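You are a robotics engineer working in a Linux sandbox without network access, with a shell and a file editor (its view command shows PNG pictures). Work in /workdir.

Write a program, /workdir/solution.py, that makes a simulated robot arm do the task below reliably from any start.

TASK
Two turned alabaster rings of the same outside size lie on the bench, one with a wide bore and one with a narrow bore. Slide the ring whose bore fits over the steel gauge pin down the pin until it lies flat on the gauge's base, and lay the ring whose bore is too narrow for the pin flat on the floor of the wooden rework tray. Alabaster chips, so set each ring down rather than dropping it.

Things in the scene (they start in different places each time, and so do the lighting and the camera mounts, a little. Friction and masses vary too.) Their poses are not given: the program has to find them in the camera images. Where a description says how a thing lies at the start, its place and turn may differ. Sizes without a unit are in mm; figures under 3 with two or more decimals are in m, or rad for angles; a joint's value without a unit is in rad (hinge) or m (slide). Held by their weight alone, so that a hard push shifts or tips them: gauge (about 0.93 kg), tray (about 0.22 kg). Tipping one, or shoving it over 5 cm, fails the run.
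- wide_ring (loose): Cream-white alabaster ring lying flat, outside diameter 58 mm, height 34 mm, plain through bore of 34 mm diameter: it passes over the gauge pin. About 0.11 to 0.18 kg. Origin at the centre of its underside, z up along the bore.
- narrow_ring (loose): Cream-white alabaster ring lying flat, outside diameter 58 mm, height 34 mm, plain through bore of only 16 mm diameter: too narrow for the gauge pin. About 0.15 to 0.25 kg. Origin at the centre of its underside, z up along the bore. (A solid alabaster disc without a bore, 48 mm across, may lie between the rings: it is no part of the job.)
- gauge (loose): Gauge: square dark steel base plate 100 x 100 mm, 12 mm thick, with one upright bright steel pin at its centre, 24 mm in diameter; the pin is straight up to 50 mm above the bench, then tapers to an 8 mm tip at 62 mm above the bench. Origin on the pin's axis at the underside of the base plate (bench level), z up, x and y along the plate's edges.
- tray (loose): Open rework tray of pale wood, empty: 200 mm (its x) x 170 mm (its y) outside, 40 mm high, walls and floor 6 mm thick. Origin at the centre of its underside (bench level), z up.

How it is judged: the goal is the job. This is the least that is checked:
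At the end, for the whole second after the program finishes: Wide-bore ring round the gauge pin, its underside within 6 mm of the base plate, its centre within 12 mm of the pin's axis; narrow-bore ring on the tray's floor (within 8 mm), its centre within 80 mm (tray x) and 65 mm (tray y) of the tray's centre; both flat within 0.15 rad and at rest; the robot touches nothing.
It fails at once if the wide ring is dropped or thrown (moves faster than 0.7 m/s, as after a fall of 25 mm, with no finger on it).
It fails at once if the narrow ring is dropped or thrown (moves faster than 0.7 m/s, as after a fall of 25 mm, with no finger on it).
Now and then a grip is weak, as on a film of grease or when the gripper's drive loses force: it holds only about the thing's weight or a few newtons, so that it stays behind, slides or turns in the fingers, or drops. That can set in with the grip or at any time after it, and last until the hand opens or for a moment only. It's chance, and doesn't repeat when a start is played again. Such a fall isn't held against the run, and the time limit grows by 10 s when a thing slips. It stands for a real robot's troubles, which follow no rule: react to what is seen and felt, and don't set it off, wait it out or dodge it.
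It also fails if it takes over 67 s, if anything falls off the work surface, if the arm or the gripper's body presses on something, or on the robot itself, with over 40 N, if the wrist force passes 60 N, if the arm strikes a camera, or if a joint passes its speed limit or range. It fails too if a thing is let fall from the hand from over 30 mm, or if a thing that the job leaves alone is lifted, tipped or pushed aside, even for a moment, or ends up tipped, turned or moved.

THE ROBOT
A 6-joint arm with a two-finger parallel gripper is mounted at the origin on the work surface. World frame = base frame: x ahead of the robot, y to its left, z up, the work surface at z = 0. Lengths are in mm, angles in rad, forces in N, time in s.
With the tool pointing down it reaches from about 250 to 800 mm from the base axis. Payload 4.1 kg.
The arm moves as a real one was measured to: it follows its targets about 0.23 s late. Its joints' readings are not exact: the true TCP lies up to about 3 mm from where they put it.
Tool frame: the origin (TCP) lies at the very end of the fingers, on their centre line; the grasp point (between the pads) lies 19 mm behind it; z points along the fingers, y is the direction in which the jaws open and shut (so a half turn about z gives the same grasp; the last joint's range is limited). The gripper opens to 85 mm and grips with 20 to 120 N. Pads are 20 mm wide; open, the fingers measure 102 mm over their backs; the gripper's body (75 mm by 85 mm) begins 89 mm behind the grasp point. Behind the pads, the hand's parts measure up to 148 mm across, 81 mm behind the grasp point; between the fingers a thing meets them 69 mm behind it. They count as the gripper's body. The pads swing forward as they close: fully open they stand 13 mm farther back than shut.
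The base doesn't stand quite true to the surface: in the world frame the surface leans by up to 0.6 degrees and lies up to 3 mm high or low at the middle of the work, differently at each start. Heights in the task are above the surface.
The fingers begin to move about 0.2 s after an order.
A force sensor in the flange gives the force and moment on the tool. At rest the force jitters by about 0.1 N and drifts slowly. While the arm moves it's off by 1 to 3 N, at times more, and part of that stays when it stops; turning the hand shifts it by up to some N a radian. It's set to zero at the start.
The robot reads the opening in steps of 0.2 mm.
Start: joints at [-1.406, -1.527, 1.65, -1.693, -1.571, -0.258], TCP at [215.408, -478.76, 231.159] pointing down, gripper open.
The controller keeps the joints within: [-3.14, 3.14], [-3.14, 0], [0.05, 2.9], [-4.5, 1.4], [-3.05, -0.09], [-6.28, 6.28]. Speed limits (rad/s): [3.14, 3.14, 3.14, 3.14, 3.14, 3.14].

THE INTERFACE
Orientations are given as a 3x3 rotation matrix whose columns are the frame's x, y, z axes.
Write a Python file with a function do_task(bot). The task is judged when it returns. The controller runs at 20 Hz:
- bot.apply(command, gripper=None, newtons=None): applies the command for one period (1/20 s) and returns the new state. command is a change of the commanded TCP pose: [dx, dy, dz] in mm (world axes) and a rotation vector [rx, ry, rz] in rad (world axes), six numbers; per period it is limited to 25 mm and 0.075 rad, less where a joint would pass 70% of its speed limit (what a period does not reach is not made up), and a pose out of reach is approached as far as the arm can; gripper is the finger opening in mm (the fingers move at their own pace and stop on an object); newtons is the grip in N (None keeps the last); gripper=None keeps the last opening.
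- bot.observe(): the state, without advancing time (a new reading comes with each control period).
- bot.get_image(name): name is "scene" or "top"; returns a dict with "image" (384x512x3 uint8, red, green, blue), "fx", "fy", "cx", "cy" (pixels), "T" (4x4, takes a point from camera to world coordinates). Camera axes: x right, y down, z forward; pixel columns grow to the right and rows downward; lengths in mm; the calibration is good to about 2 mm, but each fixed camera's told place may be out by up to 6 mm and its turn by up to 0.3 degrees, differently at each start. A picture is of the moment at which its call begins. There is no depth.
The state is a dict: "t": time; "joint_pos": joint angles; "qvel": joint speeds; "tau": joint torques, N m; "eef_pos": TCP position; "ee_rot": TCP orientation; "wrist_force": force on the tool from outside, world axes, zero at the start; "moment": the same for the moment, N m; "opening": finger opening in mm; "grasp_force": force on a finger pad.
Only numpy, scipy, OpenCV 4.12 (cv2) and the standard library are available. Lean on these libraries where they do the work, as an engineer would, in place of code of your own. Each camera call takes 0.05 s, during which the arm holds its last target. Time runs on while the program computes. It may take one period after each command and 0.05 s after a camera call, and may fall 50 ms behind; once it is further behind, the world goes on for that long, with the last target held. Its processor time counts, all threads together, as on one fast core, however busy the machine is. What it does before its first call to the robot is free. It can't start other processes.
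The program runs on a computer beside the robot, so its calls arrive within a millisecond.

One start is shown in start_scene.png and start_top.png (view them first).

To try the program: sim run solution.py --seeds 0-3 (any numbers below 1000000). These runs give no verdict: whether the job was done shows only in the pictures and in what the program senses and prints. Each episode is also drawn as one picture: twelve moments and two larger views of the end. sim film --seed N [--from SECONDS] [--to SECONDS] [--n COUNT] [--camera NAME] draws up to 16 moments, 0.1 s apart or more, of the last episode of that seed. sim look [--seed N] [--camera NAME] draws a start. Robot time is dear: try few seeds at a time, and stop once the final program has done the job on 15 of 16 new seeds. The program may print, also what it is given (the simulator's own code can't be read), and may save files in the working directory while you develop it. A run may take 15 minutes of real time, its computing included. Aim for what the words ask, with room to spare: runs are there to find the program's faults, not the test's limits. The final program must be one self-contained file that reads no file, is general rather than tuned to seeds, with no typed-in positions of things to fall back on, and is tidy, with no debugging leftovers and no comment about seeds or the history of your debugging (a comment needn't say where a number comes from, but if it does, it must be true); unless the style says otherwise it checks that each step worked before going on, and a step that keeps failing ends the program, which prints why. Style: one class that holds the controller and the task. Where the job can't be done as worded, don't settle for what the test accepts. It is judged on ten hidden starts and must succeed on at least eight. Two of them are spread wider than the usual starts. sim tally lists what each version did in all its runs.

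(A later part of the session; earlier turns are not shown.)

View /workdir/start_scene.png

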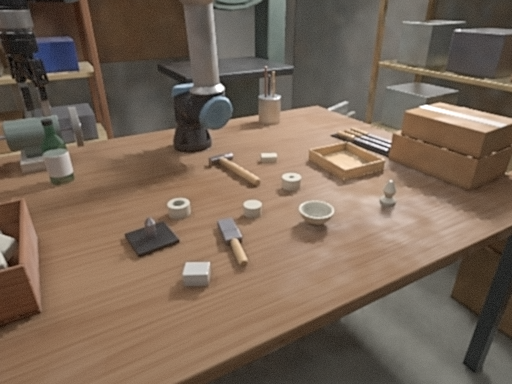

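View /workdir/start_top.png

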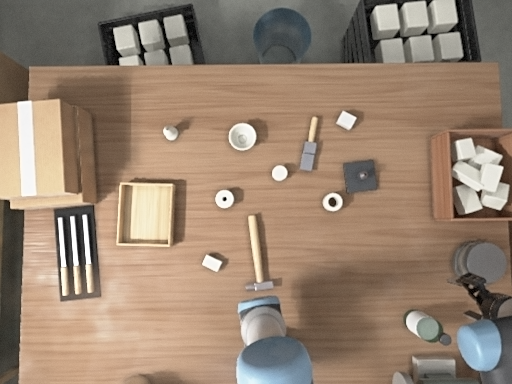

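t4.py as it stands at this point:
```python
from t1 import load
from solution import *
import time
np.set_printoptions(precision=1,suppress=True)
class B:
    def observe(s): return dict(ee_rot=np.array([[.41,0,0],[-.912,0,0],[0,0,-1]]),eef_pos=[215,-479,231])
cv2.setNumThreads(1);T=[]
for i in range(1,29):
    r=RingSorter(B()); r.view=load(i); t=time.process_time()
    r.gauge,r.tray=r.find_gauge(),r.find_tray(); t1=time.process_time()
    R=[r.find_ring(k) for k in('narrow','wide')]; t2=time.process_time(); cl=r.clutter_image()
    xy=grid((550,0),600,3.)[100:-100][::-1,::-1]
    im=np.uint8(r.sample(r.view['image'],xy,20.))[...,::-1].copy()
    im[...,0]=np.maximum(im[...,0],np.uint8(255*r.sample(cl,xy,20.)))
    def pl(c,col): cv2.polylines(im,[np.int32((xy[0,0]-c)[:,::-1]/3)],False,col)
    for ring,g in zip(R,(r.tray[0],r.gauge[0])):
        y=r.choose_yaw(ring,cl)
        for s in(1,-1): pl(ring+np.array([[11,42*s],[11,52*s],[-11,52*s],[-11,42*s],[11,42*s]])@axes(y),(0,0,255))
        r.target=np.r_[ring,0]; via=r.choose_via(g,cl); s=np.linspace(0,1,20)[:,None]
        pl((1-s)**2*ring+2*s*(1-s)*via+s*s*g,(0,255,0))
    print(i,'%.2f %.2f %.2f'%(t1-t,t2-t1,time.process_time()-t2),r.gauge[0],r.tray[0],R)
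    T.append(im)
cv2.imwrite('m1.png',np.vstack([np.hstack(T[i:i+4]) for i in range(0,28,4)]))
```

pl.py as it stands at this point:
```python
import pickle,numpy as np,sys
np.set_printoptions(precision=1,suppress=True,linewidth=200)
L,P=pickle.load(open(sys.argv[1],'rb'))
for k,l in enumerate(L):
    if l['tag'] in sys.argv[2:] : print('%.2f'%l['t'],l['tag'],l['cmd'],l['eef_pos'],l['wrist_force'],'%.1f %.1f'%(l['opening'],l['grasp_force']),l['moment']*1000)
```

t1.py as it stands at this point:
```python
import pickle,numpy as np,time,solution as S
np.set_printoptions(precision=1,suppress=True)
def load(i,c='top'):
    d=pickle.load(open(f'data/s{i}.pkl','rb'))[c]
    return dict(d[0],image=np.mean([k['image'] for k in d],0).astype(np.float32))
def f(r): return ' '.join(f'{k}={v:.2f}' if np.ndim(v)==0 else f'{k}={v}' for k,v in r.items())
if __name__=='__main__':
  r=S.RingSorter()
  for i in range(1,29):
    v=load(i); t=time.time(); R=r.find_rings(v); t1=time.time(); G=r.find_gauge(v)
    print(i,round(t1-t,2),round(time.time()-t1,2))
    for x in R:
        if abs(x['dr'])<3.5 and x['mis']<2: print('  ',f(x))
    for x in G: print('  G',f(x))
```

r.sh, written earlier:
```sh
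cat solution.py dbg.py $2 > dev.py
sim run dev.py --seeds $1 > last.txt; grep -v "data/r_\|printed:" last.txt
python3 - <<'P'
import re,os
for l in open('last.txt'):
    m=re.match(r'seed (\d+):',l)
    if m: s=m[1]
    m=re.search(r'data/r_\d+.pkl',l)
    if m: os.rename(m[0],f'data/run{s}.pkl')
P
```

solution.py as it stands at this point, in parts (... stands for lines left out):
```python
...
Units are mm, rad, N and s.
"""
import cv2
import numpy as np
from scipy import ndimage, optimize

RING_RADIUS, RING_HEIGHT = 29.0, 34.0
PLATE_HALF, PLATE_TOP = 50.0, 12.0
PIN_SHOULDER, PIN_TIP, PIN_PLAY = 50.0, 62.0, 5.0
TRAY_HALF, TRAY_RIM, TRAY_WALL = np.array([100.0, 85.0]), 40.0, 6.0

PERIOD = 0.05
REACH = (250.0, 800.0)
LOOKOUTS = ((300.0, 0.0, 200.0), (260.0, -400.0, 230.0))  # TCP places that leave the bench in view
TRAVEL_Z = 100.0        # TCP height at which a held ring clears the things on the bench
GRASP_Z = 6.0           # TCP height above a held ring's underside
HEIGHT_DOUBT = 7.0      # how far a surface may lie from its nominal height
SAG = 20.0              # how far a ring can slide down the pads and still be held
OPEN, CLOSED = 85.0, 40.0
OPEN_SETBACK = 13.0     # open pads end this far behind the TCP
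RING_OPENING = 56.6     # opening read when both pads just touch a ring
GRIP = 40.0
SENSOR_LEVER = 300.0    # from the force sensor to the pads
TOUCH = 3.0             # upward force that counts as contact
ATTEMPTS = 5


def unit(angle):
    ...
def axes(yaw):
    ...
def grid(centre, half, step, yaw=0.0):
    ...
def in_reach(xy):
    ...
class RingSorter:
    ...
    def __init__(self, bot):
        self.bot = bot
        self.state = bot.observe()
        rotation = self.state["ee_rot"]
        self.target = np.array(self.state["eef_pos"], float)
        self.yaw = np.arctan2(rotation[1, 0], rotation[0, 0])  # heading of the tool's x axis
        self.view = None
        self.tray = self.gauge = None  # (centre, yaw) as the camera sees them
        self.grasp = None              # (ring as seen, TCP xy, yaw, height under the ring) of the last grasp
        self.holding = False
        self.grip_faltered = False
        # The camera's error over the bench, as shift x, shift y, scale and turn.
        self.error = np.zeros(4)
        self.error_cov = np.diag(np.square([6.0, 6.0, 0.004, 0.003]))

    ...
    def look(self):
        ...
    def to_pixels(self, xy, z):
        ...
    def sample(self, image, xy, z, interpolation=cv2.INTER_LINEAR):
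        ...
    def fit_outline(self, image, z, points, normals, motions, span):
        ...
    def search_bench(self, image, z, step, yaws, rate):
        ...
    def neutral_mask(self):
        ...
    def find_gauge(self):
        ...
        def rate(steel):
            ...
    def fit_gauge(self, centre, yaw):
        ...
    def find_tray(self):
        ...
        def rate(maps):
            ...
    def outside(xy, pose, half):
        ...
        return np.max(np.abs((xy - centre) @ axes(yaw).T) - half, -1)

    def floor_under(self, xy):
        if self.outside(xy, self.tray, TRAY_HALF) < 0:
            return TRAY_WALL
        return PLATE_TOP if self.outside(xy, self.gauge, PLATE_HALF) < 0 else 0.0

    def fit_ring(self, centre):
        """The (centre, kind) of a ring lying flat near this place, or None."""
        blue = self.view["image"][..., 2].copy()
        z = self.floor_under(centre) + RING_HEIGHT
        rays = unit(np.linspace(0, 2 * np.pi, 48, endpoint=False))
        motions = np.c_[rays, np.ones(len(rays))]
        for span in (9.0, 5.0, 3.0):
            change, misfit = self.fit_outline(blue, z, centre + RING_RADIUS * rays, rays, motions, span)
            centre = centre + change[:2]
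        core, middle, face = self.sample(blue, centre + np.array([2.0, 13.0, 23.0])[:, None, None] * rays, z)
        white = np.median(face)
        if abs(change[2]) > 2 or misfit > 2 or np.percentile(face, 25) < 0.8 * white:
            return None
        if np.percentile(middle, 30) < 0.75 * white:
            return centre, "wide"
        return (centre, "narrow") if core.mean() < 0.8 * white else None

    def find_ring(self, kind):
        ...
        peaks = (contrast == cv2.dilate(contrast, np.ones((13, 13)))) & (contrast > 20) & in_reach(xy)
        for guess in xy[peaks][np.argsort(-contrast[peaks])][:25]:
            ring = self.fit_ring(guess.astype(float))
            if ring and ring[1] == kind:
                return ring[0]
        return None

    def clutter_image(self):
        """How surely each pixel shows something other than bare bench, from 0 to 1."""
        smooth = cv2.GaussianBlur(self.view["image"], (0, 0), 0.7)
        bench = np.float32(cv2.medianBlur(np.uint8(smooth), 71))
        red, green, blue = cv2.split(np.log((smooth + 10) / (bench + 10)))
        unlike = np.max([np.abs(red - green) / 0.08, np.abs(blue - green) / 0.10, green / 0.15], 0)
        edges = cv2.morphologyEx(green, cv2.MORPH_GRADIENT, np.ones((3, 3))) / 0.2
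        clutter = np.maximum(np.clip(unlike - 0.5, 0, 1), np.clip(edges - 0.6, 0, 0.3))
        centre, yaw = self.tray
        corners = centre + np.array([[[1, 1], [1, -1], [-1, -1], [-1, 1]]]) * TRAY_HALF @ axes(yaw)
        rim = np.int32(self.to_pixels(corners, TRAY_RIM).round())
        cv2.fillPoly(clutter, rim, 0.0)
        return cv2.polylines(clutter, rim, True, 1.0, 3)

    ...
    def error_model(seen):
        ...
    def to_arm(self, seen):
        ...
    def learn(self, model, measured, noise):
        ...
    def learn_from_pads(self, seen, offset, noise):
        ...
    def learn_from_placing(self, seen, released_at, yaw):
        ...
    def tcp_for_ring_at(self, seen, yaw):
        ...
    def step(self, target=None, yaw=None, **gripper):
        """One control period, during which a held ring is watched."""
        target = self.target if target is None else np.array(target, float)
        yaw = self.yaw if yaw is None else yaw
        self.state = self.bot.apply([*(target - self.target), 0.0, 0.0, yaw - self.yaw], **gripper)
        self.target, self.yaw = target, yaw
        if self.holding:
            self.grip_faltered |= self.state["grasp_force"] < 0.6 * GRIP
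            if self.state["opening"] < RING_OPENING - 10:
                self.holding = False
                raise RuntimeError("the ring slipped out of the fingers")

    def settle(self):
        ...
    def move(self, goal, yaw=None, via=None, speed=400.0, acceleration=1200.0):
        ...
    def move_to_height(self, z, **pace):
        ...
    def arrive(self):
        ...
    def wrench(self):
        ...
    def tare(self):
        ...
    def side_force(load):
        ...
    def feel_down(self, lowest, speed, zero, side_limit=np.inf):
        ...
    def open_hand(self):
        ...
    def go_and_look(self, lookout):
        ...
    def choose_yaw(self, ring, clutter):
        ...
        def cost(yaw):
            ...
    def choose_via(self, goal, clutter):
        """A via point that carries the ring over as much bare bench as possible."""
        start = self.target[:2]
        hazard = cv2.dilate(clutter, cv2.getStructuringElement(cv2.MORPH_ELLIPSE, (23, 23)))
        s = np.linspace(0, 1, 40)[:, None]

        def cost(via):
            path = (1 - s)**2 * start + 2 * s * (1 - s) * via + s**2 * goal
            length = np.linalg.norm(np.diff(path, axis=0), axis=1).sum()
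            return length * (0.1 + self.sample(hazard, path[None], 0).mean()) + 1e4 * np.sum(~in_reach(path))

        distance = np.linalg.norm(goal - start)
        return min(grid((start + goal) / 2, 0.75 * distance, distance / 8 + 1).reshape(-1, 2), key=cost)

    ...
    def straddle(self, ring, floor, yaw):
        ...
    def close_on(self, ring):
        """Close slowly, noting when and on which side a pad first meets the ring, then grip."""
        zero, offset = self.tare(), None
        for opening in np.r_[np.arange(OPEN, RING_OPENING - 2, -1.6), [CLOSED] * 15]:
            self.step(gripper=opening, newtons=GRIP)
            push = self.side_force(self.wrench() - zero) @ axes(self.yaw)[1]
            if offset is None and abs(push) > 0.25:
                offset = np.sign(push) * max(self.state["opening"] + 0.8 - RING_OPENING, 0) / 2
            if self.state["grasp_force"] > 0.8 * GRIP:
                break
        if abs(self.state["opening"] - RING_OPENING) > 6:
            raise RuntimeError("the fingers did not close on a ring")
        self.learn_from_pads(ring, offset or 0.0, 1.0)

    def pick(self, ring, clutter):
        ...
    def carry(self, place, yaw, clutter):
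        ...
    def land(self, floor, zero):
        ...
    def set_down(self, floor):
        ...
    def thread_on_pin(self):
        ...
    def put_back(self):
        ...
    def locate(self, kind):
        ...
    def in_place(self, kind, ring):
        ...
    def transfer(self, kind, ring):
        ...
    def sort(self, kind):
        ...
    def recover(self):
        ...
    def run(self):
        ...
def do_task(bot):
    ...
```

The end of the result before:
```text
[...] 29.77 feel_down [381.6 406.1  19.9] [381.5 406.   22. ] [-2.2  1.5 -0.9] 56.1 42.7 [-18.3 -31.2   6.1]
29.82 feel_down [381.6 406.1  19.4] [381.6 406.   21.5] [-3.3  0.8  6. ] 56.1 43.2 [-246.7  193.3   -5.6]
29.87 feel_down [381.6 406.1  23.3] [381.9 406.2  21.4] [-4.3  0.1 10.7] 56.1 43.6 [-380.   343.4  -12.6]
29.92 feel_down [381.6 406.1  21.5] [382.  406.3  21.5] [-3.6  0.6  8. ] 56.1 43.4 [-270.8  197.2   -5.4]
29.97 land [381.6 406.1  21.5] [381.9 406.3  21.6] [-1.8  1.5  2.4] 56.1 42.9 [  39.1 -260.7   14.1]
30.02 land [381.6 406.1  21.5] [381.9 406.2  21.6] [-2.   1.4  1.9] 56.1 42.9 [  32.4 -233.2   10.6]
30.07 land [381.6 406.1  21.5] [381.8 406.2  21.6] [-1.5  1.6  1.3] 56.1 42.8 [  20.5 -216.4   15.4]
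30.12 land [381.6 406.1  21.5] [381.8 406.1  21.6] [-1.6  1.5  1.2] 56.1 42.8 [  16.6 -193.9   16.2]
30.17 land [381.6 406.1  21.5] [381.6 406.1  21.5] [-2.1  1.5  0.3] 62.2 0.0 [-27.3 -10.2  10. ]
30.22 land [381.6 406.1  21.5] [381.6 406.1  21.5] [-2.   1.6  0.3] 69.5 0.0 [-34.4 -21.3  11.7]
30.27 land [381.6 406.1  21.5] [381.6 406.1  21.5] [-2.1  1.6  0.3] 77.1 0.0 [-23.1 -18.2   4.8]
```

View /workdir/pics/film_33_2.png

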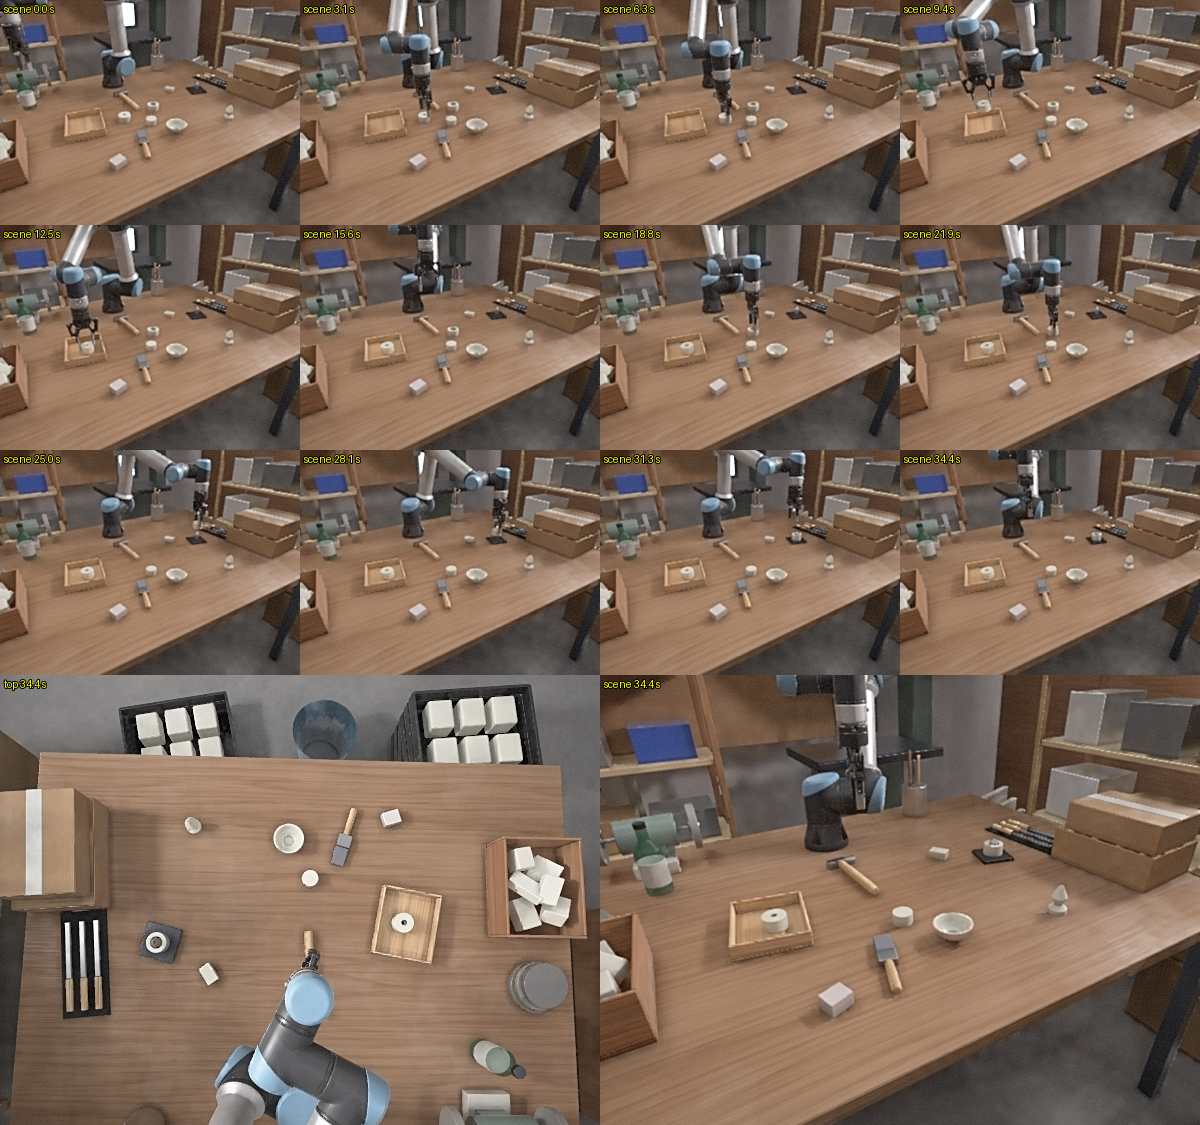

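```bash
cd /workdir; cat > t5.py <<'E'
import pickle,numpy as np,sys
for s in sys.argv[1:]:
    L,P=pickle.load(open(f'data/run{s}.pkl','rb')); seg=[]
    for l in L:
        if l['tag']=='close_on': seg.append(l)
        elif seg:
            z=np.mean([k['moment'] for k in seg[:3]],0); y=seg[0]['yaw']; j=np.array([-np.sin(y),np.cos(y)])
            print(s,' '.join('%.0f:%.3f/%+.2f'%(k['opening'],k['grasp_force'],np.array([-(k['moment']-z)[1],(k['moment']-z)[0]])@j/.3) for k in seg[8:-2])); seg=[]
E
python3 t5.py 1 2 3 4
```

```text
1 83:0.000/-0.02 82:0.000/+0.01 80:0.293/-0.70 79:0.159/-0.31 77:0.120/-0.24 75:0.123/-0.25 74:0.128/-0.24 72:0.132/-0.27 71:0.136/-0.28 69:0.141/-0.29 67:0.145/-0.28 66:0.149/-0.30 64:0.153/-0.33 63:0.158/-0.32 61:0.162/-0.33 59:0.168/-0.35 58:9.101/-0.25
1 83:0.000/-0.01 82:0.000/-0.01 80:0.000/-0.00 79:0.000/-0.03 77:0.000/-0.00 75:0.000/+0.02 74:0.000/+0.00 72:0.000/-0.01 71:0.000/-0.01 69:0.000/+0.02 67:0.000/+0.02 66:0.000/-0.01 64:0.000/-0.00 63:0.000/-0.01 61:0.000/+0.01 59:0.000/+0.00 58:0.327/+0.62
1 83:0.000/+0.01 82:0.000/-0.01 80:0.000/+0.01 79:0.000/+0.01 77:0.000/+0.00 75:0.000/-0.01 74:0.000/+0.01 72:0.000/+0.02 71:0.000/+0.02 69:0.000/+0.02 67:0.000/+0.04 66:0.000/+0.02 64:0.000/+0.01 63:0.000/+0.01 61:0.119/+0.24 59:0.003/+0.00 58:11.858/+2.05
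2 83:0.000/+0.01 82:0.000/+0.02 80:0.000/-0.01 79:0.000/-0.01 77:0.247/-0.54 75:0.000/+0.06 74:0.000/+0.05 72:0.000/+0.05 71:0.000/+0.07 69:0.000/+0.04 67:0.000/+0.04 66:0.000/+0.04 64:0.000/+0.05 63:0.000/+0.06 61:0.000/+0.04 59:0.252/+0.63 58:13.646/-1.81
2 83:0.000/+0.02 82:0.000/-0.00 80:0.000/+0.01 79:0.000/-0.01 77:0.000/-0.01 75:0.000/+0.02 74:0.000/-0.01 72:0.000/-0.00 71:0.000/+0.02 69:0.000/-0.01 67:0.000/-0.01 66:0.000/-0.01 64:0.000/-0.02 63:0.001/-0.01 61:0.017/-0.01 59:0.033/-0.03 58:13.580/+2.14
3 83:0.000/-0.01 82:0.000/-0.01 80:0.000/+0.00 79:0.000/-0.00 77:0.000/+0.01 75:0.000/+0.01 74:0.000/+0.00 72:0.000/-0.01 71:0.000/-0.02 69:0.000/-0.01 67:0.000/+0.00 66:0.000/+0.01 64:0.062/-0.13 63:0.000/+0.02 61:0.000/-0.01 59:0.000/-0.01 58:3.969/-0.83
3 83:0.000/-0.01 82:0.000/-0.01 80:0.000/+0.00 79:0.000/-0.01 77:0.000/+0.00 75:0.000/+0.02 74:0.000/-0.00 72:0.000/-0.00 71:0.000/+0.00 69:0.000/-0.01 67:0.000/-0.01 66:0.000/+0.01 64:0.000/+0.01 63:0.000/+0.02 61:0.000/-0.01 59:0.000/+0.00 58:2.716/+0.28
4 83:0.000/-0.01 82:0.000/-0.02 80:0.000/-0.02 79:0.000/-0.03 77:0.000/-0.04 75:0.000/-0.06 74:0.000/-0.01 72:0.000/-0.04 71:0.000/-0.04 69:0.000/-0.03 67:0.000/-0.03 66:0.000/-0.04 64:0.000/-0.05 63:0.000/-0.05 61:0.000/-0.03 59:0.105/+0.22 58:6.519/-0.53
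4 83:0.000/-0.00 82:0.000/-0.01 80:0.000/-0.00 79:0.000/+0.01 77:0.000/+0.02 75:0.000/+0.01 74:0.000/-0.01 72:0.000/-0.00 71:0.000/-0.01 69:0.000/-0.01 67:0.000/+0.01 66:0.000/-0.01 64:0.000/+0.00 63:0.000/-0.02 61:0.000/-0.01 59:0.000/-0.01 58:12.422/+0.41
```

```bash
cd /workdir; python3 - <<'E'
s=open('solution.py').read()
s=s.replace("RING_OPENING = 56.6 ","RING_OPENING = 58.3 ")
a=s.index("        zero, offset = self.tare(), None"); b=s.index("    def pick(")
s=s[:a]+'''        zero, offset = self.tare(), 0.0
        for opening in np.r_[np.arange(OPEN, RING_OPENING - 1, -1.0), [CLOSED] * 20]:
            self.step(gripper=opening, newtons=GRIP)
            push = self.side_force(self.wrench() - zero) @ axes(self.yaw)[1]
            if not offset and 0.02 < self.state["grasp_force"] < 1.0 and abs(push) > 0.06:
                offset = np.sign(push) * max(self.state["opening"] + 0.5 - RING_OPENING, 0) / 2
            if self.state["grasp_force"] > 0.8 * GRIP:
                break
        if abs(self.state["opening"] - RING_OPENING) > 7:
            raise RuntimeError("the fingers did not close on a ring")
        self.learn_from_pads(ring, offset, 1.0 if offset else 2.0)

'''+s[b:]
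s=s.replace("""            return length * (0.1 + self.sample(hazard, path[None], 0).mean()) + 1e4 * np.sum(~in_reach(path))""",
"""            between = (np.linalg.norm(path - start, axis=1) > 75) & (np.linalg.norm(path - goal, axis=1) > 115)
            exposure = np.mean(self.sample(hazard, path[None], 0) * between)
            return length * (0.2 + exposure) + 1e4 * np.sum(~in_reach(path))""")
s=s.replace("0.75 * distance, distance / 8 + 1)","distance / 2, distance / 10 + 1)")
open('solution.py','w').write(s)
E
python3 t4.py >/dev/null; bash r.sh 5-12; python3 t5.py 5 6 7 8 9 10 11 12 | sed 's/[0-9]*:0.000\/[-+]0.0[0-9] //g'
```

View /workdir/m1.png

```text
seed 5: ran (36.17 s, 0.22 s of it while the program computed)
  peaks (forces smoothed over 0.04 s; joint_speed as a share of its limit): {'wrist_N': 16.05, 'joint_speed': 0.54}
    0.0 find_ring narrow [426.6 196.8] rel [-140.2 -127.2] gauge [ 514.5 -438.6]
    7.8 learn surprise [0.] -> [0. 0. 0. 0.]
    13.8 feel_down land z=14.5 F=[-1.  -1.   5.8] side=[-1.  -0.5]
    16.9 find_ring narrow [571.6 323.9] rel [ 4.8 -0.1] gauge [ 514.  -438.6]
    16.9 learn surprise [-4.8  0.1] -> [-2.2 -2.1 -0.1  0.3]
    16.9 find_ring wide [ 535.7 -107.7] rel [ 21.8 330.9] gauge [ 514.  -438.6]
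    23.6 learn surprise [-1.1] -> [-1.9 -2.9  1.   0.6]
    31.4 feel_down land z=16.4 F=[-1.1  0.1  7.2] side=[-1.3  1.4]
    34.8 find_ring wide [ 512.6 -436.8] rel [-1.8  1.7] gauge [ 514.3 -438.5]
    Done: the narrow ring is in the tray and the wide ring is on the gauge.
seed 6: ran (41.31 s, 0.36 s of it while the program computed)
  peaks (forces smoothed over 0.04 s; joint_speed as a share of its limit): {'wrist_N': 14.95, 'joint_speed': 0.4}
    0.0 find_ring narrow [503.1 221. ] rel [ -80.6 -180.5] gauge [ 587.3 -313.9]
    8.0 learn surprise [1.1] -> [ 0.9  0.5  0.1 -0.1]
    14.2 feel_down land z=13.3 F=[-0.9 -0.9  6.9] side=[-1.7 -0.4]
    17.6 find_ring narrow [582.8 403.7] rel [-0.9  2.2] gauge [ 587.2 -313.9]
    17.6 learn surprise [ 0.9 -2.2] -> [ 1.7 -0.5  0.1 -0.9]
    17.6 find_ring wide [459.5 -14.1] rel [-127.7  299.8] gauge [ 587.2 -313.9]
    24.5 learn surprise [-1.7] -> [ 0.9 -1.1  1.6 -2. ]
    32.1 feel_down land z=17.9 F=[-1.3  1.3  7.1] side=[-1.4  0.8]
    35.3 find_ring wide None rel None gauge [ 587.2 -314.1]
    37.6 find_ring wide None rel None gauge [ 587.2 -314.1]
    39.9 find_ring wide [ 587.8 -314. ] rel [0.6 0.1] gauge [ 587.2 -314.1]
    Done: the narrow ring is in the tray and the wide ring is on the gauge.
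seed 7: ran (40.2 s, 0.55 s of it while the program computed)
  peaks (forces smoothed over 0.04 s; joint_speed as a share of its limit): {'wrist_N': 15.01, 'joint_speed': 0.54}
    0.0 find_ring narrow [430.8 231.5] rel [-118.  -168.4] gauge [ 486.8 -381.9]
    8.0 learn surprise [0.6] -> [ 0.4 -0.4 -0.1 -0. ]
    11.5 WEAK set_down [549.3 399.6  63. ] 10.661251998972148
    13.5 feel_down land z=20.0 F=[-2.3 -0.   6.2] side=[-1.4  0.3]
    16.8 find_ring narrow [548.2 401.1] rel [-0.6  1.2] gauge [ 486.7 -382.1]
    16.8 find_ring wide [ 588.7 -104. ] rel [101.9 278.1] gauge [ 486.7 -382.1]
    23.0 learn surprise [-1.1] -> [-0.3 -1.2 -0.1 -0.1]
    30.8 feel_down land z=16.1 F=[-1.3  1.3  8.5] side=[-0.8  1.7]
    34.0 find_ring wide None rel None gauge [ 487.  -382.1]
    36.3 find_ring wide None rel None gauge [ 487.  -382.1]
    38.7 find_ring wide None rel None gauge [ 487.  -382.1]
    Stopped: the wide ring is not to be seen lying flat within reach
seed 8: ran (38.27 s, 0.22 s of it while the program computed)
  peaks (forces smoothed over 0.04 s; joint_speed as a share of its limit): {'wrist_N': 17.97, 'joint_speed': 0.33}
    0.0 find_ring narrow [418.2  67.3] rel [-52.4 499.1] gauge [529.2 405.6]
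    7.3 learn surprise [-3.7] -> [-3.3 -1.2  0.1  0.1]
    15.0 feel_down land z=13.9 F=[-0.3  1.2  6.3] side=[-0.7  1.9]
    18.3 find_ring narrow [ 468.  -433.2] rel [-2.7 -1.4] gauge [529.1 405.7]
    18.3 learn surprise [2.7 1.4] -> [-3.5  0.4  1.3  1.4]
    18.3 find_ring wide [ 465.7 -240. ] rel [ -63.4 -645.7] gauge [529.1 405.7]
    24.5 learn surprise [0.] -> [-3.5  0.4  1.3  1.4]
    33.6 feel_down land z=18.6 F=[-0.9  0.1  5. ] side=[-0.6 -0.5]
    36.9 find_ring wide [528.6 407.8] rel [-0.7  1.9] gauge [529.3 405.9]
    Done: the narrow ring is in the tray and the wide ring is on the gauge.
seed 9: ran (36.03 s, 0.17 s of it while the program computed)
  peaks (forces smoothed over 0.04 s; joint_speed as a share of its limit): {'wrist_N': 14.06, 'joint_speed': 0.5}
    0.0 find_ring narrow [482.  -34.1] rel [ -80.  -428.3] gauge [ 558.2 -281.3]
    7.1 learn surprise [0.] -> [0. 0. 0. 0.]
    14.1 feel_down land z=11.2 F=[-0.6 -0.4  5.1] side=[-1.  -0.8]
    17.4 find_ring narrow [578.2 392.8] rel [16.2 -1.3] gauge [ 558.3 -281.2]
    17.4 learn surprise [-16.2   1.3] -> [-7.2 -6.8  3.2  1.5]
    17.4 find_ring wide [527.6 131.9] rel [-30.7 413.1] gauge [ 558.3 -281.2]
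    24.0 learn surprise [-3.1] -> [-8.5 -4.7  1.4  1.8]
    31.7 feel_down land z=23.3 F=[-1.8  1.  11.2] side=[-2.4  1.7]
    34.6 find_ring wide [ 559.3 -282.5] rel [ 0.8 -1.1] gauge [ 558.5 -281.3]
    Done: the narrow ring is in the tray and the wide ring is on the gauge.
seed 10: ran (37.27 s, 0.42 s of it while the program computed)
  peaks (forces smoothed over 0.04 s; joint_speed as a share of its limit): {'wrist_N': 12.15, 'joint_speed': 0.46}
    0.0 find_ring narrow [580.2  39.3] rel [ -54.8 -258.3] gauge [ 477.1 -357.1]
    7.6 learn surprise [-0.6] -> [ 0.1 -0.6 -0.  -0. ]
    13.7 feel_down land z=13.9 F=[-1.1  0.5  5.9] side=[-1.9 -0. ]
    16.9 find_ring narrow [637. 301.] rel [2.1 3.4] gauge [ 476.9 -357.3]
    16.9 learn surprise [-2.1 -3.4] -> [-2.4 -1.1 -0.4 -0.1]
    16.9 find_ring wide [ 525.6 -122.1] rel [ 48.7 235.3] gauge [ 476.9 -357.3]
    23.1 learn surprise [0.1] -> [-2.4 -1.1 -0.5 -0.1]
    30.5 feel_down land z=18.2 F=[-0.6  0.6  6.1] side=[-1.2  1.1]
    33.5 find_ring wide None rel None gauge [ 476.9 -357.3]
    35.9 find_ring wide [ 476.2 -357.5] rel [-0.7 -0.2] gauge [ 476.9 -357.3]
    Done: the narrow ring is in the tray and the wide ring is on the gauge.
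seed 11: ran (21.61 s, 0.31 s of it while the program computed)
  peaks (forces smoothed over 0.04 s; joint_speed as a share of its limit): {'wrist_N': 16.35, 'joint_speed': 0.45}
    0.0 find_ring narrow [ 437.1 -235.6] rel [ 32.4 175.4] gauge [473.9 248.9]
    6.3 learn surprise [3.7] -> [ 3.4 -0.9  0.   0.2]
    12.3 feel_down land z=14.3 F=[ 0.4 -0.1  3.8] side=[0.5 0.4]
    15.5 find_ring narrow None rel None gauge [474.1 249.4]
    17.8 find_ring narrow None rel None gauge [474.1 249.4]
    20.1 find_ring narrow None rel None gauge [474.1 249.4]
    Stopped: the narrow ring is not to be seen lying flat within reach
seed 12: ran (38.71 s, 0.21 s of it while the program computed)
  peaks (forces smoothed over 0.04 s; joint_speed as a share of its limit): {'wrist_N': 13.63, 'joint_speed': 0.36}
    0.0 find_ring narrow [491.  242.7] rel [ 84.  617.7] gauge [543.4 397.3]
    8.1 learn surprise [-2.6] -> [ 1.6 -1.9 -0.2 -0.1]
    14.7 feel_down land z=15.4 F=[-1.3  1.   8.9] side=[-0.7  1.7]
    17.8 find_ring narrow [ 407.2 -367.1] rel [0.2 7.9] gauge [543.2 397.6]
    17.8 learn surprise [-0.2 -7.9] -> [-2.1 -5.4  0.4  0.5]
    17.8 find_ring wide [ 556.5 -128.9] rel [  13.4 -526.5] gauge [543.2 397.6]
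    24.6 learn surprise [1.7] -> [-3.3 -5.2 -2.1  0.4]
    34.0 feel_down land z=16.5 F=[-0.4 -0.6  6.8] side=[-0.9 -0.7]
    37.3 find_ring wide [542.8 397.1] rel [-1.  -0.7] gauge [543.7 397.8]
    Done: the narrow ring is in the tray and the wide ring is on the gauge.
seed 5 drawn, picture: /workdir/pics/film_41_5.png
seed 6 drawn, picture: /workdir/pics/film_41_6.png
seed 7 drawn, picture: /workdir/pics/film_41_7.png
seed 8 drawn, picture: /workdir/pics/film_41_8.png
seed 9 drawn, picture: /workdir/pics/film_41_9.png
seed 10 drawn, picture: /workdir/pics/film_41_10.png
seed 11 drawn, picture: /workdir/pics/film_41_11.png
seed 12 drawn, picture: /workdir/pics/film_41_12.png
8 run
5 59:0.001/-0.01
5 60:0.267/-0.57 59:0.316/-0.68
6 60:0.214/+0.38 59:0.954/-0.27
6 61:0.032/-0.09 60:0.099/-0.21 59:0.071/-0.16
7 59:0.243/+0.53
7 60:0.229/-0.46 59:0.125/-0.19
8 65:0.358/-0.82 64:0.021/-0.04 63:0.100/-0.22 62:0.078/-0.17 61:0.085/-0.17 60:0.083/-0.18 59:3.097/-1.28
8 59:1.196/+0.34
9 59:0.000/-0.02
9 64:0.071/-0.15 62:0.012/+0.01 61:0.003/+0.01 60:0.006/-0.02 59:2.724/-0.62
10 59:0.288/-0.64
10 59:0.000/-0.00
11 65:0.311/+0.61 64:0.373/+0.80 63:0.343/+0.78 62:0.332/+0.74 61:0.326/+0.70 60:0.321/+0.71 59:0.319/+0.72
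12 63:0.201/-0.39 62:0.162/-0.27 61:0.158/-0.28 60:0.160/-0.28 59:3.081/+0.13
12 61:0.136/+0.26 60:0.001/-0.04 59:3.280/+0.54
```

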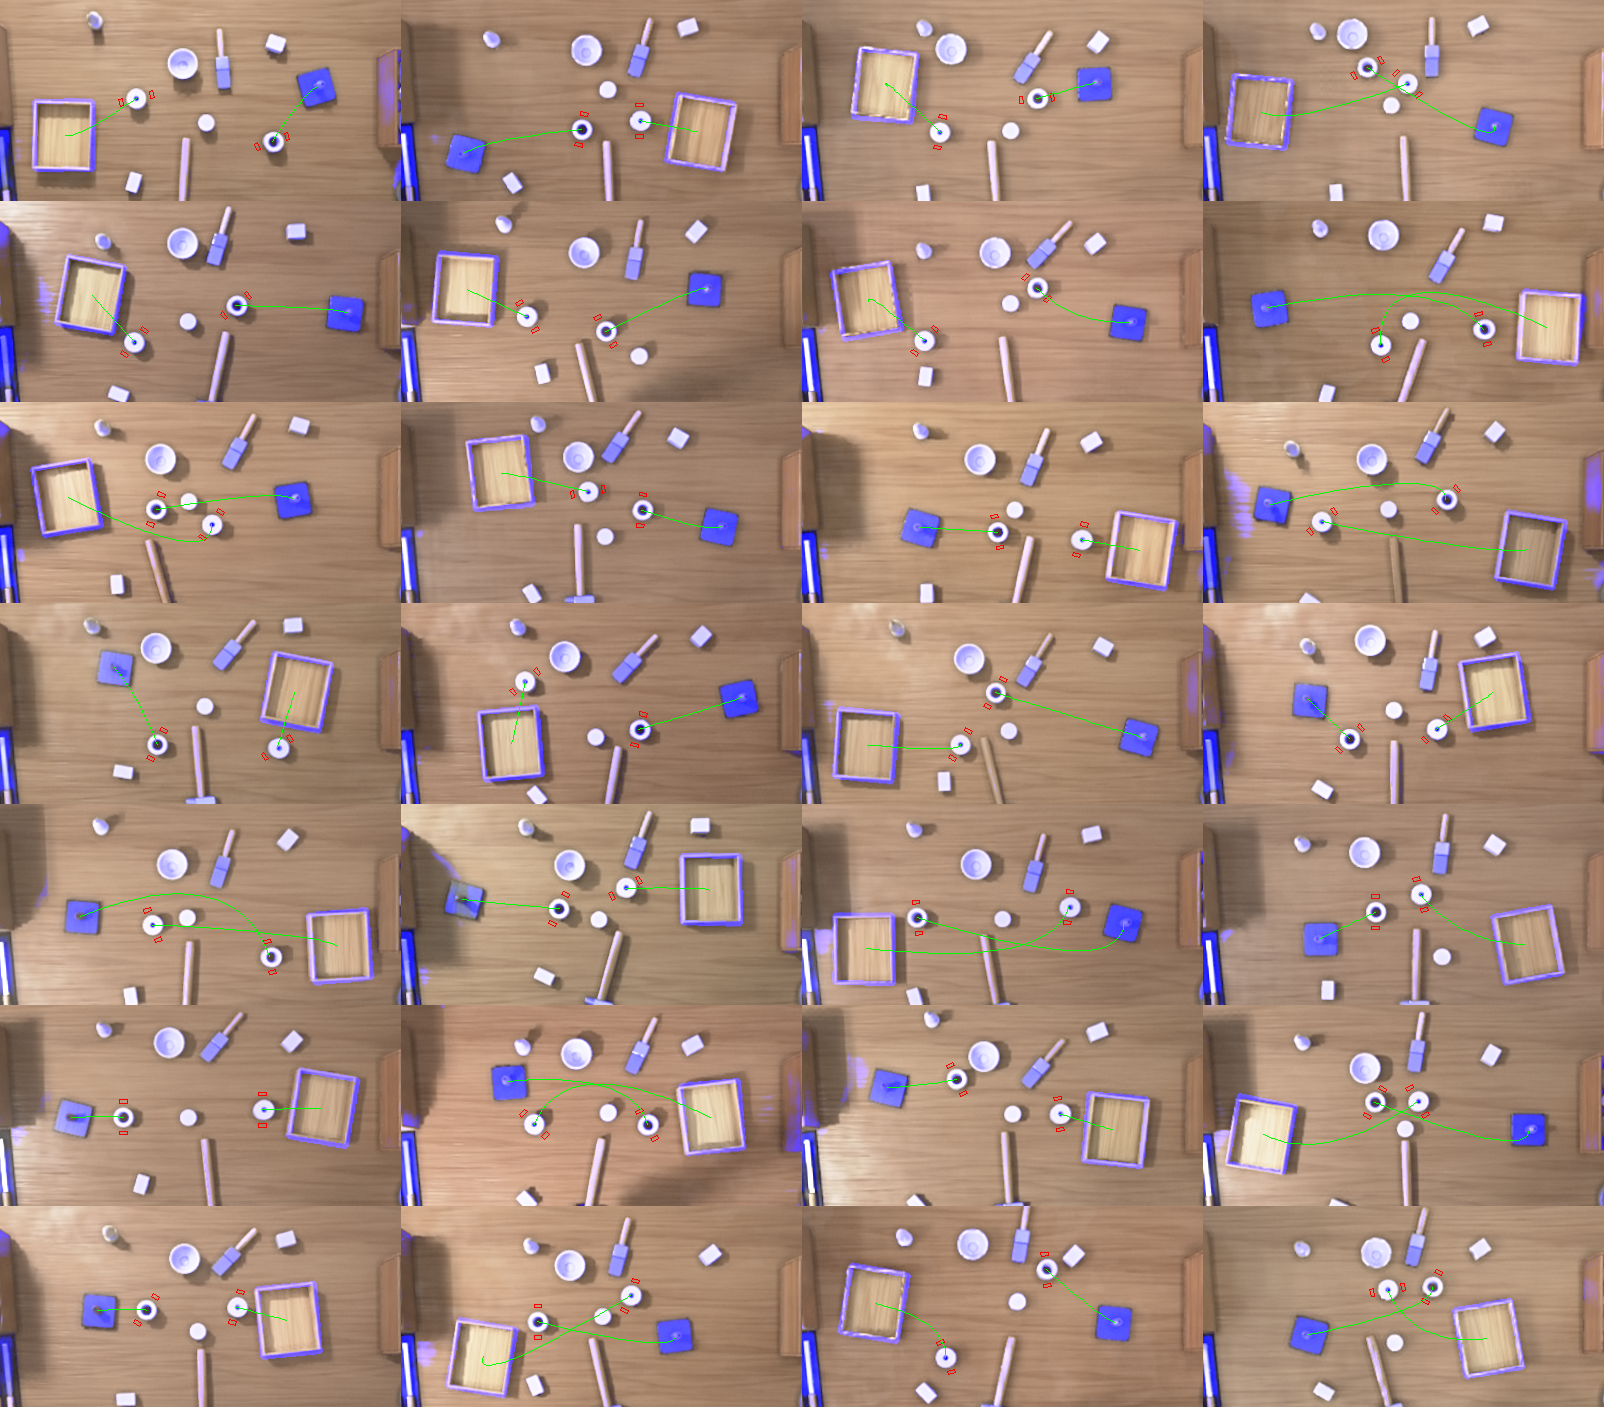

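```bash
cd /workdir; cat > t6.py <<'E'
from solution import *
import pickle,sys
np.set_printoptions(precision=2,suppress=True)
class B:
    def observe(s): return dict(ee_rot=np.array([[.41,0,0],[-.912,0,0],[0,0,-1]]),eef_pos=[215,-479,231])
T=[]
for i in sys.argv[1:]:
    L,P=pickle.load(open(f'data/run{i}.pkl','rb')); P=[dict(p,image=np.float32(p['image'])) for p in P]
    r=RingSorter(B()); r.view=P[0]; r.gauge,r.tray=r.find_gauge(),r.find_tray(); r.view=P[-1]
    for c,z in((r.tray[0],40),(r.gauge[0],46)):
        T.append(np.uint8(np.clip(r.sample(r.view['image'],grid(c,60,.5)[::-1,::-1],z,cv2.INTER_CUBIC),0,255))[...,::-1])
while len(T)%6: T.append(T[0]*0)
cv2.imwrite('m1.png',np.vstack([np.hstack(T[i:i+6]) for i in range(0,len(T),6)]))
E
python3 t6.py 1 2 3 4 5 6 7 8 9 10 11 12; python3 pl.py data/run7.pkl set_down feel_down land | awk '$1>11.2 && $1<14'| cut -c1-150
```

View /workdir/m1.png

```text
11.23 set_down [549.3 399.5  72.5] [549.4 399.5  92.2] [-1.1  0.7 -1.1] 55.4 42.6 [ 1.5 -0.3 13.1]
11.28 set_down [549.3 399.5  66.5] [549.4 399.6  88.4] [-0.6  0.3 -1.2] 55.4 42.6 [-2.4  2.1  3.3]
11.33 set_down [549.3 399.5  60.5] [549.4 399.6  84. ] [-0.2 -0.2 -1.1] 55.4 42.6 [-14.1  -5.2  -0.8]
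11.38 set_down [549.3 399.5  54.8] [549.4 399.6  79. ] [-0.3  0.2 -1.9] 55.4 42.6 [-5.1 -7.3  4.5]
11.43 set_down [549.3 399.5  49.7] [549.4 399.6  73.8] [-0.6  0.1 -1.7] 54.6 42.2 [ 19.1 -44.8  14. ]
11.48 set_down [549.3 399.5  45.3] [549.3 399.6  68.3] [-0.2  0.5 -1.7] 55.4 25.8 [-4.5  5.7  8.4]
11.53 set_down [549.3 399.5  42. ] [549.3 399.6  63. ] [-1.3  0.3 -0.8] 56.1 10.7 [-1.9 -1.   9.4]
11.58 set_down [549.3 399.5  39.8] [549.3 399.5  57.8] [-0.7  0.3 -1.4] 53.8 51.0 [5.  0.3 4.3]
11.63 set_down [549.3 399.5  39. ] [549.2 399.5  53.1] [-0.6  0.7 -1.3] 53.8 51.0 [ -2.6 -11.7  13.2]
11.68 set_down [549.3 399.5  39. ] [549.2 399.5  49.1] [-0.7  0.6 -1.7] 53.8 51.0 [-1.   2.9  5.3]
11.73 set_down [549.3 399.5  39. ] [549.1 399.5  45.9] [-0.7  0.1 -2. ] 53.8 51.0 [ 0.5 -2.7  3.8]
11.78 set_down [549.3 399.5  39. ] [549.1 399.5  43.6] [-0.5  0.3 -2.5] 53.8 51.0 [-8.7  0.8  5.9]
11.83 set_down [549.3 399.5  39. ] [549.1 399.4  42. ] [-0.6  0.5 -2.6] 53.8 51.0 [ 1.7 12.3  9. ]
11.88 set_down [549.3 399.5  39. ] [549.1 399.4  40.9] [-1.2  1.1 -2.1] 53.8 51.0 [4.8 7.6 9.3]
11.93 set_down [549.3 399.5  39. ] [549.1 399.4  40.2] [-0.5  0.6 -1.7] 53.8 51.0 [ 8.2 11.2  8.2]
11.98 set_down [549.3 399.5  39. ] [549.1 399.5  39.7] [-0.3  0.6 -2. ] 53.8 51.0 [0.5 0.5 9.1]
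12.03 set_down [549.3 399.5  39. ] [549.1 399.5  39.4] [-0.5  0.5 -2. ] 53.8 51.0 [ 3.1 -2.4  6.6]
12.08 set_down [549.3 399.5  39. ] [549.1 399.5  39.2] [-0.3  0.3 -1.8] 53.8 51.0 [-2.4 -4.3  8.3]
12.13 set_down [549.3 399.5  39. ] [549.1 399.5  39. ] [-0.3  0.4 -1.6] 53.8 51.0 [ 1.9 -3.5  9.6]
12.18 set_down [549.3 399.5  39. ] [549.1 399.5  39. ] [-0.1  0.2 -1.8] 53.8 51.0 [-7.1 -1.5  6.1]
12.23 set_down [549.3 399.5  39. ] [549.1 399.5  38.9] [-0.2  0.3 -1.8] 53.8 51.0 [ -5.6 -12.7   9.3]
12.28 set_down [549.3 399.5  39. ] [549.1 399.5  38.9] [ 0.1  0.3 -1.9] 53.8 51.0 [-6.9 -7.2  0.1]
12.33 feel_down [549.3 399.5  38. ] [549.1 399.5  38.8] [ 0.1  0.3 -1.8] 53.8 51.0 [-8.3 -1.7  2.5]
12.38 feel_down [549.3 399.5  37. ] [549.1 399.5  38.8] [-0.3  0.4 -1.5] 53.8 51.0 [-9.5 -4.   6.3]
12.43 feel_down [549.3 399.5  36. ] [549.2 399.5  38.5] [-0.6  0.3 -1.6] 53.8 51.0 [-3.5 -4.8  2.4]
12.48 feel_down [549.3 399.5  35. ] [549.2 399.5  38.1] [-0.7  0.4 -1.7] 53.8 51.0 [-4.3  5.2  9.1]
12.53 feel_down [549.3 399.5  34. ] [549.2 399.5  37.5] [-0.5  0.5 -1.4] 53.8 51.0 [3.2 0.3 0.9]
12.58 feel_down [549.3 399.5  33. ] [549.2 399.5  36.8] [-0.8  0.7 -1.9] 53.8 51.0 [ 5.   6.3 13.3]
12.63 feel_down [549.3 399.5  32. ] [549.2 399.5  35.9] [-0.2  1.2 -1.6] 53.8 51.0 [17.5 -6.  13.9]
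12.68 feel_down [549.3 399.5  31. ] [549.1 399.5  35.1] [-0.   1.5 -1.4] 53.8 51.0 [ 17.2 -13.   14.4]
12.73 feel_down [549.3 399.5  30. ] [549.1 399.5  34.1] [-0.6  1.1 -1.4] 53.8 51.0 [20.7 -3.6 13.5]
12.78 feel_down [549.3 399.5  29. ] [549.1 399.5  33.2] [-0.3  1.  -1.1] 53.8 51.0 [  6.3 -17.6  14.2]
12.83 feel_down [549.3 399.5  28. ] [549.1 399.5  32.2] [-0.4  0.8 -1.6] 53.8 51.0 [ 13.2 -10.    6.8]
12.88 feel_down [549.3 399.5  27. ] [549.1 399.5  31.2] [-0.5  1.1 -1.2] 53.8 51.0 [10.5 -9.8 11. ]
12.93 feel_down [549.3 399.5  26. ] [549.1 399.5  30.2] [-1.   0.9 -1.2] 53.8 51.0 [13.2  3.9 12. ]
12.98 feel_down [549.3 399.5  25. ] [549.1 399.5  29.3] [-0.8  0.9 -1.3] 53.8 51.0 [7.8 4.2 8.4]
13.03 feel_down [549.3 399.5  24. ] [549.1 399.5  28.3] [-0.8  0.9 -1.4] 53.8 51.0 [13.8 -0.3  7.7]
13.08 feel_down [549.3 399.5  23. ] [549.1 399.5  27.3] [-0.7  0.7 -1.2] 53.8 51.0 [ 9.9  2.6 15.3]
13.13 feel_down [549.3 399.5  22. ] [549.1 399.5  26.3] [-0.9  0.4 -1. ] 53.8 51.0 [-1.7  2.2 11.6]
13.18 feel_down [549.3 399.5  21. ] [549.1 399.5  25.3] [-0.4  0.6 -1.2] 53.8 51.0 [  4.8 -18.7   9.8]
13.23 feel_down [549.3 399.5  20. ] [549.1 399.5  24.3] [-0.8  0.7 -1.8] 53.8 51.0 [-1.1  0.5  8.7]
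13.28 feel_down [549.3 399.5  19. ] [549.1 399.5  23.3] [-0.1  0.4 -1.3] 53.8 51.0 [  4.6 -17.3   5.8]
13.33 feel_down [549.3 399.5  18. ] [549.1 399.5  22.3] [-0.7  0.2 -1.6] 53.8 51.0 [-1.1 14.2  2.8]
13.38 feel_down [549.3 399.5  17. ] [549.1 399.5  21.3] [-0.8  0.3 -1.7] 53.8 51.0 [6.3 2.2 9.2]
13.43 feel_down [549.3 399.5  16.6] [549.1 399.5  20.3] [-2.4  0.2  4.3] 53.8 51.9 [ 98.1 405.6  17.3]
13.48 feel_down [549.3 399.5  22.1] [549.5 399.7  20. ] [-3.8 -0.9 13.1] 53.8 52.7 [-347.   709.3    2.3]
13.53 feel_down [549.3 399.5  20.3] [549.7 399.8  20. ] [-3.3 -1.1 11.9] 53.8 52.3 [-355.9  616.5   -7.3]
13.58 land [549.3 399.5  20.3] [549.7 399.7  20.1] [0.2 0.6 4.4] 53.8 51.8 [  89.  -343.3    9.6]
13.63 land [549.3 399.5  20.3] [549.7 399.7  20.2] [0.3 0.8 3. ] 53.8 51.7 [ 122.7 -397.9   19.5]
13.68 land [549.3 399.5  20.3] [549.6 399.6  20.2] [0.1 0.7 1.8] 53.8 51.6 [  80.6 -325.4   15.5]
13.73 land [549.3 399.5  20.3] [549.5 399.6  20.2] [-0.2  0.5  1.3] 53.8 51.5 [  58.7 -270.     6.4]
13.78 land [549.3 399.5  20.3] [549.3 399.5  20.1] [-0.7  0.4  0.2] 59.9 0.0 [-9.9 18.6 12.9]
13.83 land [549.3 399.5  20.3] [549.3 399.5  20.1] [-0.6  0.5  0.6] 67.2 0.0 [2.7 7.5 9.9]
13.88 land [549.3 399.5  20.3] [549.3 399.5  20.2] [-0.6  0.5  0.6] 74.8 0.0 [-6.2  4.5 12.3]
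```

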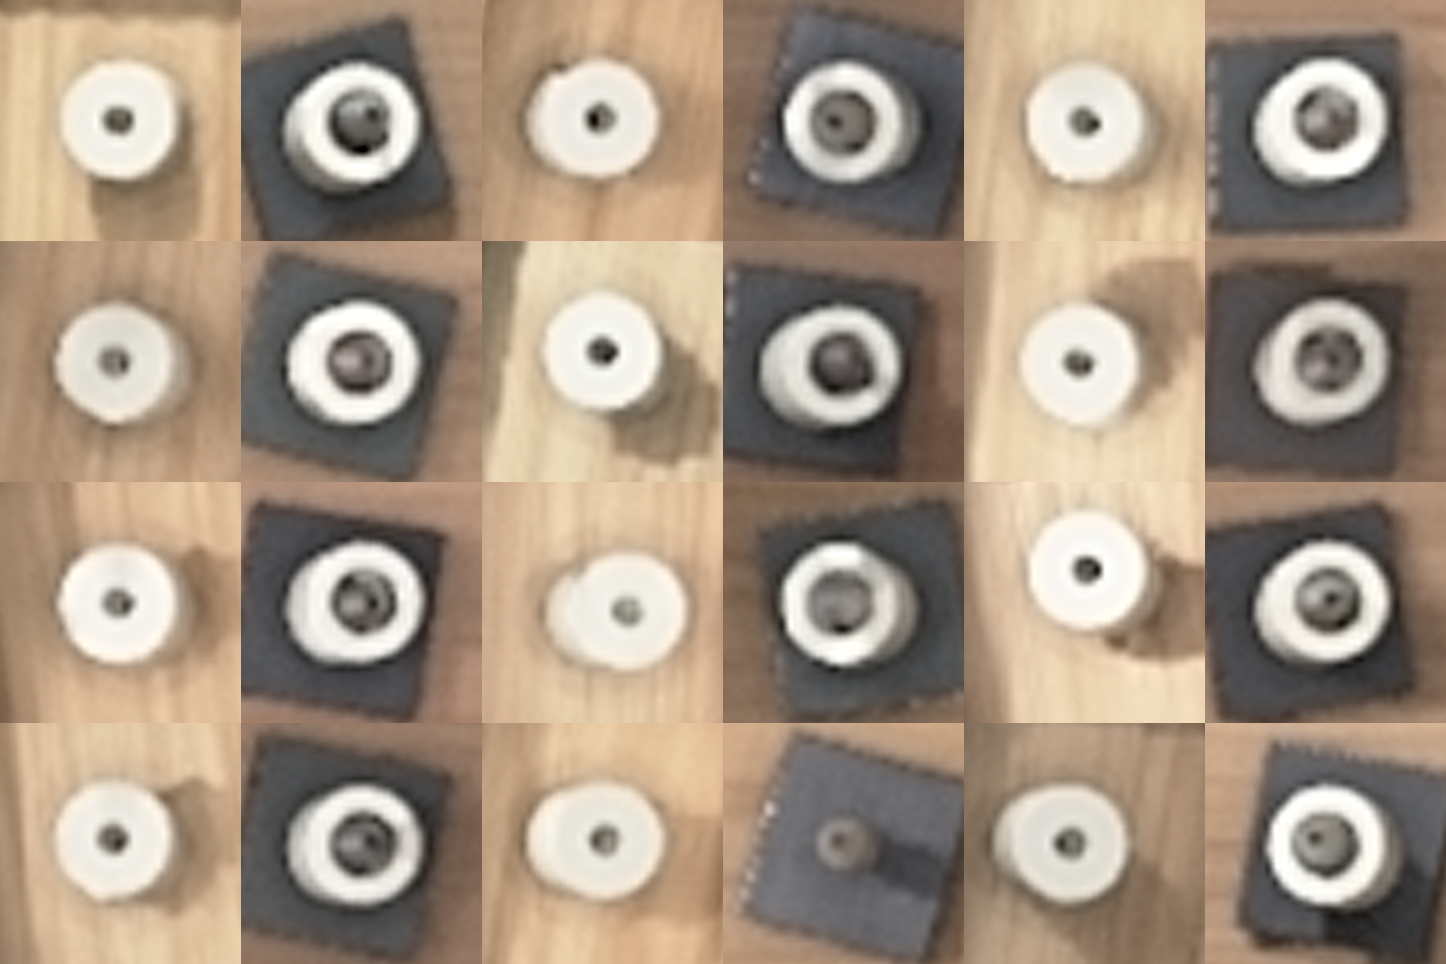

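```bash
cd /workdir; python3 - <<'E'
s=open('solution.py').read()
a=s.index("    def fit_ring("); b=s.index("    def clutter_image(")
s=s[:a]+'''    def fit_ring(self, kind, centre):
        """The exact centre of that ring if it lies flat near this place, else None."""
        blue = self.view["image"][..., 2].copy()
        z = self.floor_under(centre) + RING_HEIGHT
        rays = unit(np.linspace(0, 2 * np.pi, 48, endpoint=False))
        # On the side towards the camera the ring's wall shows, as white as its top: leave that edge out.
        camera = self.view["T"][:3, 3]
        rim = rays[rays @ (camera[:2] - centre) * RING_HEIGHT / camera[2] < 1.5]
        outline = np.r_[RING_RADIUS * rim, BORE_RADIUS[kind] * rays]
        normals = np.r_[rim, -rays]
        on_rim = np.arange(len(normals)) < len(rim)
        for span in (6.0, 4.0):
            change, misfit = self.fit_outline(blue, z, centre + outline, normals, np.c_[normals, on_rim, ~on_rim], span)
            centre = centre + change[:2]
        core, middle, face = self.sample(blue, centre + np.array([2.0, 13.0, 23.0])[:, None, None] * rays, z)
        white = np.median(face)
        bored = {"wide": np.percentile(middle, 30) < 0.75 * white,
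                 "narrow": np.percentile(middle, 30) > 0.85 * white > core.mean()}[kind]
        shaped = np.abs(change[2:]).max() < 2.5 and misfit < 1.8 and np.percentile(face, 25) > 0.8 * white
        self.dbg = (change[2:], round(misfit,2), np.array([core.mean(), np.percentile(middle, 30), np.percentile(face, 25)]) / white)
        return centre if bored and shaped else None

    def find_ring(self, kind):
        """Centre of that ring as the camera sees it, or None."""
        step = 2.5
        xy = grid((400, 0), 720, step)
        blue = self.sample(self.view["image"][..., 2].copy(), xy, RING_HEIGHT)
        radius = np.hypot(*np.mgrid[-15:16, -15:16]) * step
        bands = ((0, BORE_RADIUS[kind] - 2), (BORE_RADIUS[kind] + 2, RING_RADIUS - 2), (RING_RADIUS + 2, 38))
        masks = [(radius >= inner) & (radius < outer) for inner, outer in bands]
        bore, face, around = (cv2.filter2D(blue, -1, mask / mask.sum()) for mask in masks)
        contrast = np.sqrt(np.maximum(face - bore, 0) * np.maximum(face - around, 0))
        peaks = (contrast == cv2.dilate(contrast, np.ones((9, 9)))) & (contrast > 20) & in_reach(xy)
        for guess in xy[peaks][np.argsort(-contrast[peaks])][:20]:
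            ring = self.fit_ring(kind, guess.astype(float))
            if ring is not None:
                return ring
        return None

'''+s[b:]
s=s.replace("PLATE_HALF, PLATE_TOP =",'BORE_RADIUS = {"narrow": 8.0, "wide": 17.0}\nPLATE_HALF, PLATE_TOP =',1)
s=s.replace('''                self.holding = False
                raise RuntimeError("the ring slipped''','''                self.holding = False
                # Keep the fingers from coming down on the fallen ring.
                rise = np.clip(self.state["eef_pos"][2] + 10 - target[2], 0, 24)
                self.step(target + (0, 0, rise), gripper=OPEN)
                raise RuntimeError("the ring slipped''')
open('solution.py','w').write(s)
E
cat > t7.py <<'E'
from solution import *
from t1 import load
import pickle,sys,glob
np.set_printoptions(precision=2,suppress=True)
class B:
    def observe(s): return dict(ee_rot=np.array([[.41,0,0],[-.912,0,0],[0,0,-1]]),eef_pos=[215,-479,231])
fr=RingSorter.fit_ring; acc=[]
def g(self,k,c):
    r=fr(self,k,c)
    if r is not None: acc.append((r,self.dbg))
    return None
RingSorter.fit_ring=g
sets=[(f,[dict(p,image=np.float32(p['image'])) for p in pickle.load(open(f,'rb'))[1]]) for f in sorted(glob.glob('data/run*.pkl'))]+[(i,[load(i)]) for i in range(13,29)]
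S={'narrow':[],'wide':[]}
for n,P in sets:
    r=RingSorter(B()); r.view=P[0]; r.gauge,r.tray=r.find_gauge(),r.find_tray()
    for j,r.view in enumerate(P):
        for k in S:
            acc.clear(); r.find_ring(k)
            if not acc or max(np.linalg.norm(a[0]-acc[0][0]) for a in acc)>3: print(n,j,k,acc)
            if acc: S[k].append(np.r_[acc[0][1]])
for k in S: print(k,len(S[k]),'\n',np.percentile(S[k],[0,5,50,95,100],axis=0))
E
python3 t7.py
```

```text
data/run11.pkl 0 narrow []
17 0 wide []
22 0 wide []
25 0 narrow []
27 0 wide []
narrow 57 
 [[-0.63  0.39  0.27  0.02  0.99  0.97]
 [-0.51  0.42  0.31  0.06  0.99  0.98]
 [ 0.1   1.19  0.41  0.3   1.01  0.99]
 [ 0.54  1.94  0.6   0.55  1.02  1.  ]
 [ 0.73  2.21  0.85  0.62  1.03  1.  ]]
wide 56 
 [[-0.25 -0.09  0.26  0.12  0.16  0.9 ]
 [-0.09  0.06  0.31  0.13  0.2   0.97]
 [ 0.28  1.45  0.45  0.22  0.27  0.99]
 [ 0.67  1.93  0.71  0.51  0.37  1.  ]
 [ 0.82  2.11  0.83  0.56  0.42  1.  ]]
```

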